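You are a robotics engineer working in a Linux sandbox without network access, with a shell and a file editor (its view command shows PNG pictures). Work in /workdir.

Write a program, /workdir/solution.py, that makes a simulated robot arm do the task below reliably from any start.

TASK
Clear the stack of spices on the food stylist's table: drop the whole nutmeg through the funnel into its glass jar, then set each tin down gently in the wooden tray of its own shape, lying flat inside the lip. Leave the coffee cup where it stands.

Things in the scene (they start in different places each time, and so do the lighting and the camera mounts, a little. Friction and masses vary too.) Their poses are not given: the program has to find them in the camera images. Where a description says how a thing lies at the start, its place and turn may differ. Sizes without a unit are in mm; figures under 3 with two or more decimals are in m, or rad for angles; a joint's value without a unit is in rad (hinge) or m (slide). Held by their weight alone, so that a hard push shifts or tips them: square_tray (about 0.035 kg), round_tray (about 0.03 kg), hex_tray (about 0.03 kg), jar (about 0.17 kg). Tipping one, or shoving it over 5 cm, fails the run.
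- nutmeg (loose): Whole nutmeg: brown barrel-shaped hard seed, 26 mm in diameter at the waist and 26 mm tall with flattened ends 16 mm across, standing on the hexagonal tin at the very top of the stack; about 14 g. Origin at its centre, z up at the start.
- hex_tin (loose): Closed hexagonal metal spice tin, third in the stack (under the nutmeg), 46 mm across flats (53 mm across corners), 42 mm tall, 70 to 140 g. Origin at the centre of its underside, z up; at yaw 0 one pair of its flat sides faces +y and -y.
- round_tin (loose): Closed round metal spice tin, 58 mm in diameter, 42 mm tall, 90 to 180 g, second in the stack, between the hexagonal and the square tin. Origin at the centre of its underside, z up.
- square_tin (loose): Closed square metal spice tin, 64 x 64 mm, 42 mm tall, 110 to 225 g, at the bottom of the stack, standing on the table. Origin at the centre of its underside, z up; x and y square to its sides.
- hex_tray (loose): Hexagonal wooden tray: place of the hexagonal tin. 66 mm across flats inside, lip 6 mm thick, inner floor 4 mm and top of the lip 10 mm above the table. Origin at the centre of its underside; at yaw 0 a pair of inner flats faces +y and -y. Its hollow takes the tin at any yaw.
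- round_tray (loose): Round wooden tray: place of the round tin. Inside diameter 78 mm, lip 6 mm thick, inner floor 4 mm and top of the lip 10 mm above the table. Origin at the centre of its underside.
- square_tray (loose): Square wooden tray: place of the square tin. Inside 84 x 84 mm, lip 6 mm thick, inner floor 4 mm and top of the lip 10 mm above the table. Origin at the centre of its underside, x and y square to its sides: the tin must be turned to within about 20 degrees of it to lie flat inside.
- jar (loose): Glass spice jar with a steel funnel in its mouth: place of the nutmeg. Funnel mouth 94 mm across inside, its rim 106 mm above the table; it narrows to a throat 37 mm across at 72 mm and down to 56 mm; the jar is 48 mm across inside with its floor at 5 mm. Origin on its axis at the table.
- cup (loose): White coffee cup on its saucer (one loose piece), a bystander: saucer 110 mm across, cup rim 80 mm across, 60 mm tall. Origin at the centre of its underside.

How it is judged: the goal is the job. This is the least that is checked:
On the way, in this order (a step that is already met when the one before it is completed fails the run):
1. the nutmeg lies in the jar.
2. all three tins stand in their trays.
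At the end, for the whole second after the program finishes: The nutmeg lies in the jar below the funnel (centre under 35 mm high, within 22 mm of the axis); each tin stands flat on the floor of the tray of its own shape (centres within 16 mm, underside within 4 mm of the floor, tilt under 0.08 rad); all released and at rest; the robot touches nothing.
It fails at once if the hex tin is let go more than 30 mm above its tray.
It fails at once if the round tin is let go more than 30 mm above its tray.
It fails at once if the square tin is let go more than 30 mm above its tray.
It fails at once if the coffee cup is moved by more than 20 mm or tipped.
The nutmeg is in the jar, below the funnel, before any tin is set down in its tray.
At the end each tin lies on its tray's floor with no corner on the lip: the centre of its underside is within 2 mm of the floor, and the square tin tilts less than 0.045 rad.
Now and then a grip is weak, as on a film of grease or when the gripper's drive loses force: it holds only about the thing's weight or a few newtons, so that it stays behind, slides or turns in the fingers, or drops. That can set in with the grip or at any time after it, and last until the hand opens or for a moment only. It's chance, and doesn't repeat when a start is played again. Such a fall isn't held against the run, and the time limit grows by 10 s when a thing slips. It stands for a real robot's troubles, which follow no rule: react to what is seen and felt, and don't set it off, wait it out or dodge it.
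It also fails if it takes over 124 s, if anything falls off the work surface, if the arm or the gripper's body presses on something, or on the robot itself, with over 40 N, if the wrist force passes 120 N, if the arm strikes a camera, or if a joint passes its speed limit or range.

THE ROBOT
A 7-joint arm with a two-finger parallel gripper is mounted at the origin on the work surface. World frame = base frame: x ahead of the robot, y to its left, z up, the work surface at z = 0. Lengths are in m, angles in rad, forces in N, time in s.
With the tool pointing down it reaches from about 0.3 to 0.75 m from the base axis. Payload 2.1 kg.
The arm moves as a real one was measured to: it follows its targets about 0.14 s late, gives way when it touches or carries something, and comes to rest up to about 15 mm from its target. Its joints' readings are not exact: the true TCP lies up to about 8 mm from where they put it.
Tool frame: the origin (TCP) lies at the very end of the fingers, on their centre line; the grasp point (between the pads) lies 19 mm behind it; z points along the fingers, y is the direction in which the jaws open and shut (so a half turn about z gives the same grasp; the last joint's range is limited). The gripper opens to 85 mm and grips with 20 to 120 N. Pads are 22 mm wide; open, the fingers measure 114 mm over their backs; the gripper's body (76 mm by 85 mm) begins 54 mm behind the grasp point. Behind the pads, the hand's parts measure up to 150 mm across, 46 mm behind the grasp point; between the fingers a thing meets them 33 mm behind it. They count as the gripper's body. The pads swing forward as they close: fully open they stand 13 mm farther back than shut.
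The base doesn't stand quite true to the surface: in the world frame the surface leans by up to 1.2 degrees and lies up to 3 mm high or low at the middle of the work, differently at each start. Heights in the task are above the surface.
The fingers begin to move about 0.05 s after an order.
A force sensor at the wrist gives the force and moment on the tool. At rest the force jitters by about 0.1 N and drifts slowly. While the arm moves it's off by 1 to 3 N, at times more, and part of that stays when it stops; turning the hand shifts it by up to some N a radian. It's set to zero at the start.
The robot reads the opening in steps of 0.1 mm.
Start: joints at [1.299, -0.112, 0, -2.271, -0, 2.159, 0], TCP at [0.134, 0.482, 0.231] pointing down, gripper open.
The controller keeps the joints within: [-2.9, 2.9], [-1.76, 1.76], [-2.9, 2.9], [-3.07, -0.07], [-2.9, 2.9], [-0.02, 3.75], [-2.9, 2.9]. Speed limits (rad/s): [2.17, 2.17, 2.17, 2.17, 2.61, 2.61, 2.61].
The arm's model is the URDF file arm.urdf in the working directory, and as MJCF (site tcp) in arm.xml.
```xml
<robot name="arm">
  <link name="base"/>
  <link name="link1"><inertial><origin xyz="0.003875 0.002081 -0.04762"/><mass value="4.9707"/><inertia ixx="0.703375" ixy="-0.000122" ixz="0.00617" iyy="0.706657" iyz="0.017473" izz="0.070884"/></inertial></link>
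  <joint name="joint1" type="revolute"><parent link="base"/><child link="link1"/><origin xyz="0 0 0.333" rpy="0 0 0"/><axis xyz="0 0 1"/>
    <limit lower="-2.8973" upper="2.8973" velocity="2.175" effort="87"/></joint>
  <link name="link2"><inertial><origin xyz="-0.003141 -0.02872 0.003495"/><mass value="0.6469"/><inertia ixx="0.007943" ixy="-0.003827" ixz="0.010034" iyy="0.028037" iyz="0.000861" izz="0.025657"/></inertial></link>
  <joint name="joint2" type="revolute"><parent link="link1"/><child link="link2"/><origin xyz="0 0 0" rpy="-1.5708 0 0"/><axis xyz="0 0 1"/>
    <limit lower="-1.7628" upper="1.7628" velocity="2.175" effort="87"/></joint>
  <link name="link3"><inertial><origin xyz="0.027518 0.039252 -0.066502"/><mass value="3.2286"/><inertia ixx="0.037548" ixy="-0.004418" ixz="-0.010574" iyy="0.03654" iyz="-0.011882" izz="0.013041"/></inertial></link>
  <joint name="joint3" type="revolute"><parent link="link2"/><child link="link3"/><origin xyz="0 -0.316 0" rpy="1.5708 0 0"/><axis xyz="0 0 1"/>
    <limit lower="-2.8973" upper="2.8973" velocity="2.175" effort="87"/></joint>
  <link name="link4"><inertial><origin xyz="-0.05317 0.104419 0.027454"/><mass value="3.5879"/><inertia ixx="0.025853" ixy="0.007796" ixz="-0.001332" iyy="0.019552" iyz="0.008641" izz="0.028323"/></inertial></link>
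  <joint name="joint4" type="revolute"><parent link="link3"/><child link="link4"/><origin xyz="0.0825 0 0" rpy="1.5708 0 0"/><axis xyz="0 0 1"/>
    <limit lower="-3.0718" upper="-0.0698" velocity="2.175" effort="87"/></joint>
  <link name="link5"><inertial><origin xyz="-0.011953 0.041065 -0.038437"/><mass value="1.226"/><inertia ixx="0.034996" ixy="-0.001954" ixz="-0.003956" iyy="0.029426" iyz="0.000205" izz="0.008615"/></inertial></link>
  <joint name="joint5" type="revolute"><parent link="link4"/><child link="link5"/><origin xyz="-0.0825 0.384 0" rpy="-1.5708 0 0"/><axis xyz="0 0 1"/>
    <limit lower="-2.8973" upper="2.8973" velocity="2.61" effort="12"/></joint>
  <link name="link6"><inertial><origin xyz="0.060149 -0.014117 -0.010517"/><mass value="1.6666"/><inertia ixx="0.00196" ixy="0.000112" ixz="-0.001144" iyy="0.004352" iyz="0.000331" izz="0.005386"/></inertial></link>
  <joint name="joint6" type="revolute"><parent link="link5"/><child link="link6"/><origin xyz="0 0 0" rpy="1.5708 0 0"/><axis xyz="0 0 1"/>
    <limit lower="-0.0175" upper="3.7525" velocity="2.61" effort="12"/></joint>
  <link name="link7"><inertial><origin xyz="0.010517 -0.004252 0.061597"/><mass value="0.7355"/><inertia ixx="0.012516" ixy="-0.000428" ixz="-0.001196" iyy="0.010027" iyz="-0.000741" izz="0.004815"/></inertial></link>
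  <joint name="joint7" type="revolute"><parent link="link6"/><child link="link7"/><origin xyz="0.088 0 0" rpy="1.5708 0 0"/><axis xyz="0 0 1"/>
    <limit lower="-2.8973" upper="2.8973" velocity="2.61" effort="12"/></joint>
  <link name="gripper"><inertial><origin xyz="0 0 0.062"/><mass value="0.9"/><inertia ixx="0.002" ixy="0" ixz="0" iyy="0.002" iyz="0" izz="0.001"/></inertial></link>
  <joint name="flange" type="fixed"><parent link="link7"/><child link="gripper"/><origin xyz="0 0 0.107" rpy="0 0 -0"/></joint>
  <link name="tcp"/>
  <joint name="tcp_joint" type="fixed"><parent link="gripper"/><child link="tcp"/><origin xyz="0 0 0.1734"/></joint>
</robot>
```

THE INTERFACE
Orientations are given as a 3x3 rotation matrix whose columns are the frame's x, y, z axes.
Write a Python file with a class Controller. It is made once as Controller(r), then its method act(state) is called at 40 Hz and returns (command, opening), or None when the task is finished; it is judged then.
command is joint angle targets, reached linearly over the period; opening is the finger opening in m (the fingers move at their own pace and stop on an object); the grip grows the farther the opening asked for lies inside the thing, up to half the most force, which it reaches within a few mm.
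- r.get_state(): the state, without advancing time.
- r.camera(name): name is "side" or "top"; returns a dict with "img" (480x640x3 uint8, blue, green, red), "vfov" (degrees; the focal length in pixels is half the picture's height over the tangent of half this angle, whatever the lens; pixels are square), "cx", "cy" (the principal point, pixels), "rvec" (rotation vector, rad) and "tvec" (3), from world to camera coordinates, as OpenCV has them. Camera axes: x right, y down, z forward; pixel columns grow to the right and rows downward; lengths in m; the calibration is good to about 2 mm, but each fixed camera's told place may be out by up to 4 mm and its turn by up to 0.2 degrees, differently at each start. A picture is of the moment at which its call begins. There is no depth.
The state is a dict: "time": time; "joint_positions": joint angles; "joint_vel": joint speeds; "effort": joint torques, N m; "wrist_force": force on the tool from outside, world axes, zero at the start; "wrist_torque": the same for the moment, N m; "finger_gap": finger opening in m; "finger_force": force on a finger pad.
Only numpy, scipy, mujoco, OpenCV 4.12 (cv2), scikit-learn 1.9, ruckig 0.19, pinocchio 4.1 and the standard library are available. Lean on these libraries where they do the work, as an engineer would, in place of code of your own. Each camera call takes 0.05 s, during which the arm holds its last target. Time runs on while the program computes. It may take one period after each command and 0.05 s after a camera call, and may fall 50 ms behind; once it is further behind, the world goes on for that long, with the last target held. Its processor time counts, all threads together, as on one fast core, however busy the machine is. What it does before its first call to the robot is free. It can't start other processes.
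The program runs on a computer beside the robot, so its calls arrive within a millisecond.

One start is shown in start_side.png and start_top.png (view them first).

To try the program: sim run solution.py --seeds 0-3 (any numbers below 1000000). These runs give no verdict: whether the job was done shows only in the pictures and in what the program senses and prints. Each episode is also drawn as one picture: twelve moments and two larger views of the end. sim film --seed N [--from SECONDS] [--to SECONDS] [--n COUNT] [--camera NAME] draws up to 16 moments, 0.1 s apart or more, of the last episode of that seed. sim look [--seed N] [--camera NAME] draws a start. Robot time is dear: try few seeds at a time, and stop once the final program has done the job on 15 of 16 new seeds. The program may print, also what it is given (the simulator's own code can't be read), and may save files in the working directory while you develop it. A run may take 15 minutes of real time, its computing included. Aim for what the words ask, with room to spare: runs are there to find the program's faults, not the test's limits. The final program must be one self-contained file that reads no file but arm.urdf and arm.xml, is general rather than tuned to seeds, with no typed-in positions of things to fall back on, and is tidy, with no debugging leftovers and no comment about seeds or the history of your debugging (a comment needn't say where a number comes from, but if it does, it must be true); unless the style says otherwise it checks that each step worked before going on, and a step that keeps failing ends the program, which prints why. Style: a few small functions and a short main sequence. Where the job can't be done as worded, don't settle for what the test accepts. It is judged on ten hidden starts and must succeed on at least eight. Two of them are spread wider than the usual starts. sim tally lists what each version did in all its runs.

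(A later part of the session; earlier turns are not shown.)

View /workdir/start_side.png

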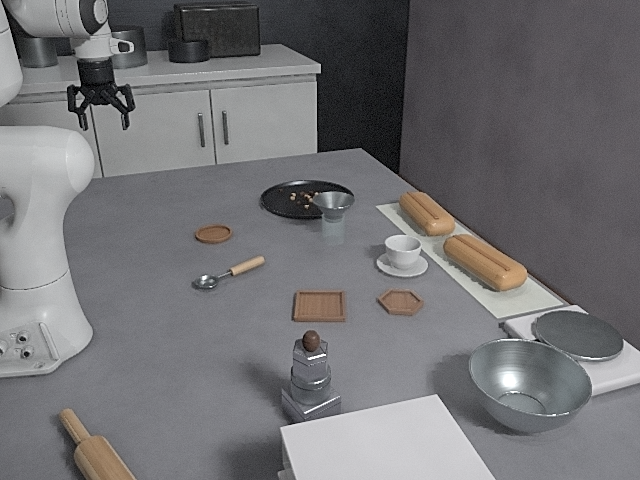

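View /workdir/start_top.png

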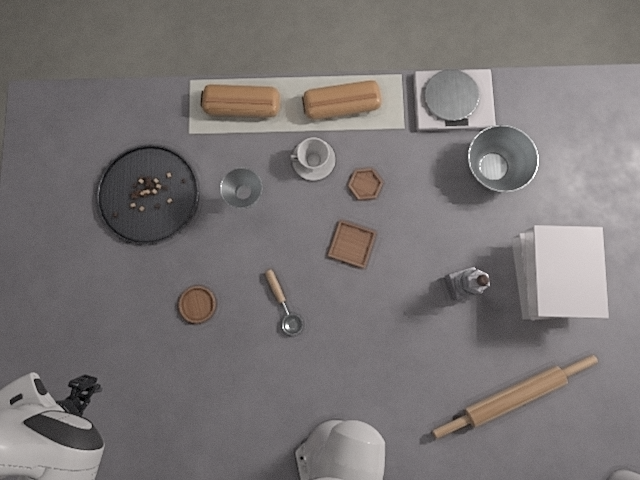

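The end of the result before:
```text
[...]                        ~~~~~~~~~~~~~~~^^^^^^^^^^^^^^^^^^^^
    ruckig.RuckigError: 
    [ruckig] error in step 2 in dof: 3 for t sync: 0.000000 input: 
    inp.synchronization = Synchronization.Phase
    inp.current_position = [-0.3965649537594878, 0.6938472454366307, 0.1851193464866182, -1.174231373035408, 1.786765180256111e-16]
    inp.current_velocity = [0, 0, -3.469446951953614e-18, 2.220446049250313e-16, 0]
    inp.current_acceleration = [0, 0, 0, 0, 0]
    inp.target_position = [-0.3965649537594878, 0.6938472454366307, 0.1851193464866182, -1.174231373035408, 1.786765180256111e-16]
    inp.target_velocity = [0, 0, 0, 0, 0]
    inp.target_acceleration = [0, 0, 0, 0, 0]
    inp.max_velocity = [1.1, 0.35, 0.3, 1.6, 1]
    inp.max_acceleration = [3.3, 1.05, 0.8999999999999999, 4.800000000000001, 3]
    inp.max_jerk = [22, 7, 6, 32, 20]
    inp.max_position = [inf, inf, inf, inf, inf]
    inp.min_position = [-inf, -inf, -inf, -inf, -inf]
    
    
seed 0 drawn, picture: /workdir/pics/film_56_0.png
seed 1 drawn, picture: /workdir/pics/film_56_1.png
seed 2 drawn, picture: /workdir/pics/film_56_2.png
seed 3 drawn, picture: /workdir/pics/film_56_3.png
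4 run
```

View /workdir/pics/film_56_1.png

```bash
cd /workdir; cat > dev/plot.py <<'E'
import pickle,sys,numpy as np,cv2
L=pickle.load(open(f'dev/data/r{sys.argv[1]}.pkl','rb'))['log']
a,b=(float(x) for x in sys.argv[2:4]) if len(sys.argv)>2 else (0,999)
L=[l for l in L if a<=l[0]['time']<=b];g=lambda k:np.array([l[0][k] for l in L]);t=g('time');p=np.array([l[1] for l in L]);r=np.array([l[2] for l in L])
S=[('z',p[:,2:],0,.25),('err mm',(p-r)*1e3,-8,8),('F',g('wrist_force'),-8,14),('gap',np.c_[g('finger_gap'),[l[3] for l in L]],0,.09),('ff',g('finger_force')[:,None],0,80)]
W=np.full((220*len(S),1900,3),255,'u1');x=(t-t[0])/(t[-1]-t[0])*1890
for k,(n,y,lo,hi) in enumerate(S):
    Y=lambda y:220*k+215-np.clip((y-lo)/(hi-lo),0,1)*210
    cv2.line(W,(0,int(Y(0))),(1900,int(Y(0))),(150,)*3);cv2.putText(W,f'{n} {lo}..{hi}',(3,220*k+15),0,.5,(0,0,0))
    for j in range(y.shape[1]):cv2.polylines(W,[np.c_[x,Y(y[:,j])].astype('i4')],0,[(0,0,255),(0,160,0),(255,0,0)][j])
for s in range(int(t[0])+1,int(t[-1])+1,2):cv2.putText(W,str(s),(int((s-t[0])/(t[-1]-t[0])*1890),35),0,.4,(0,0,0))
cv2.imwrite('dev/p.png',W)
E
python dev/plot.py 0
```

View /workdir/dev/p.png

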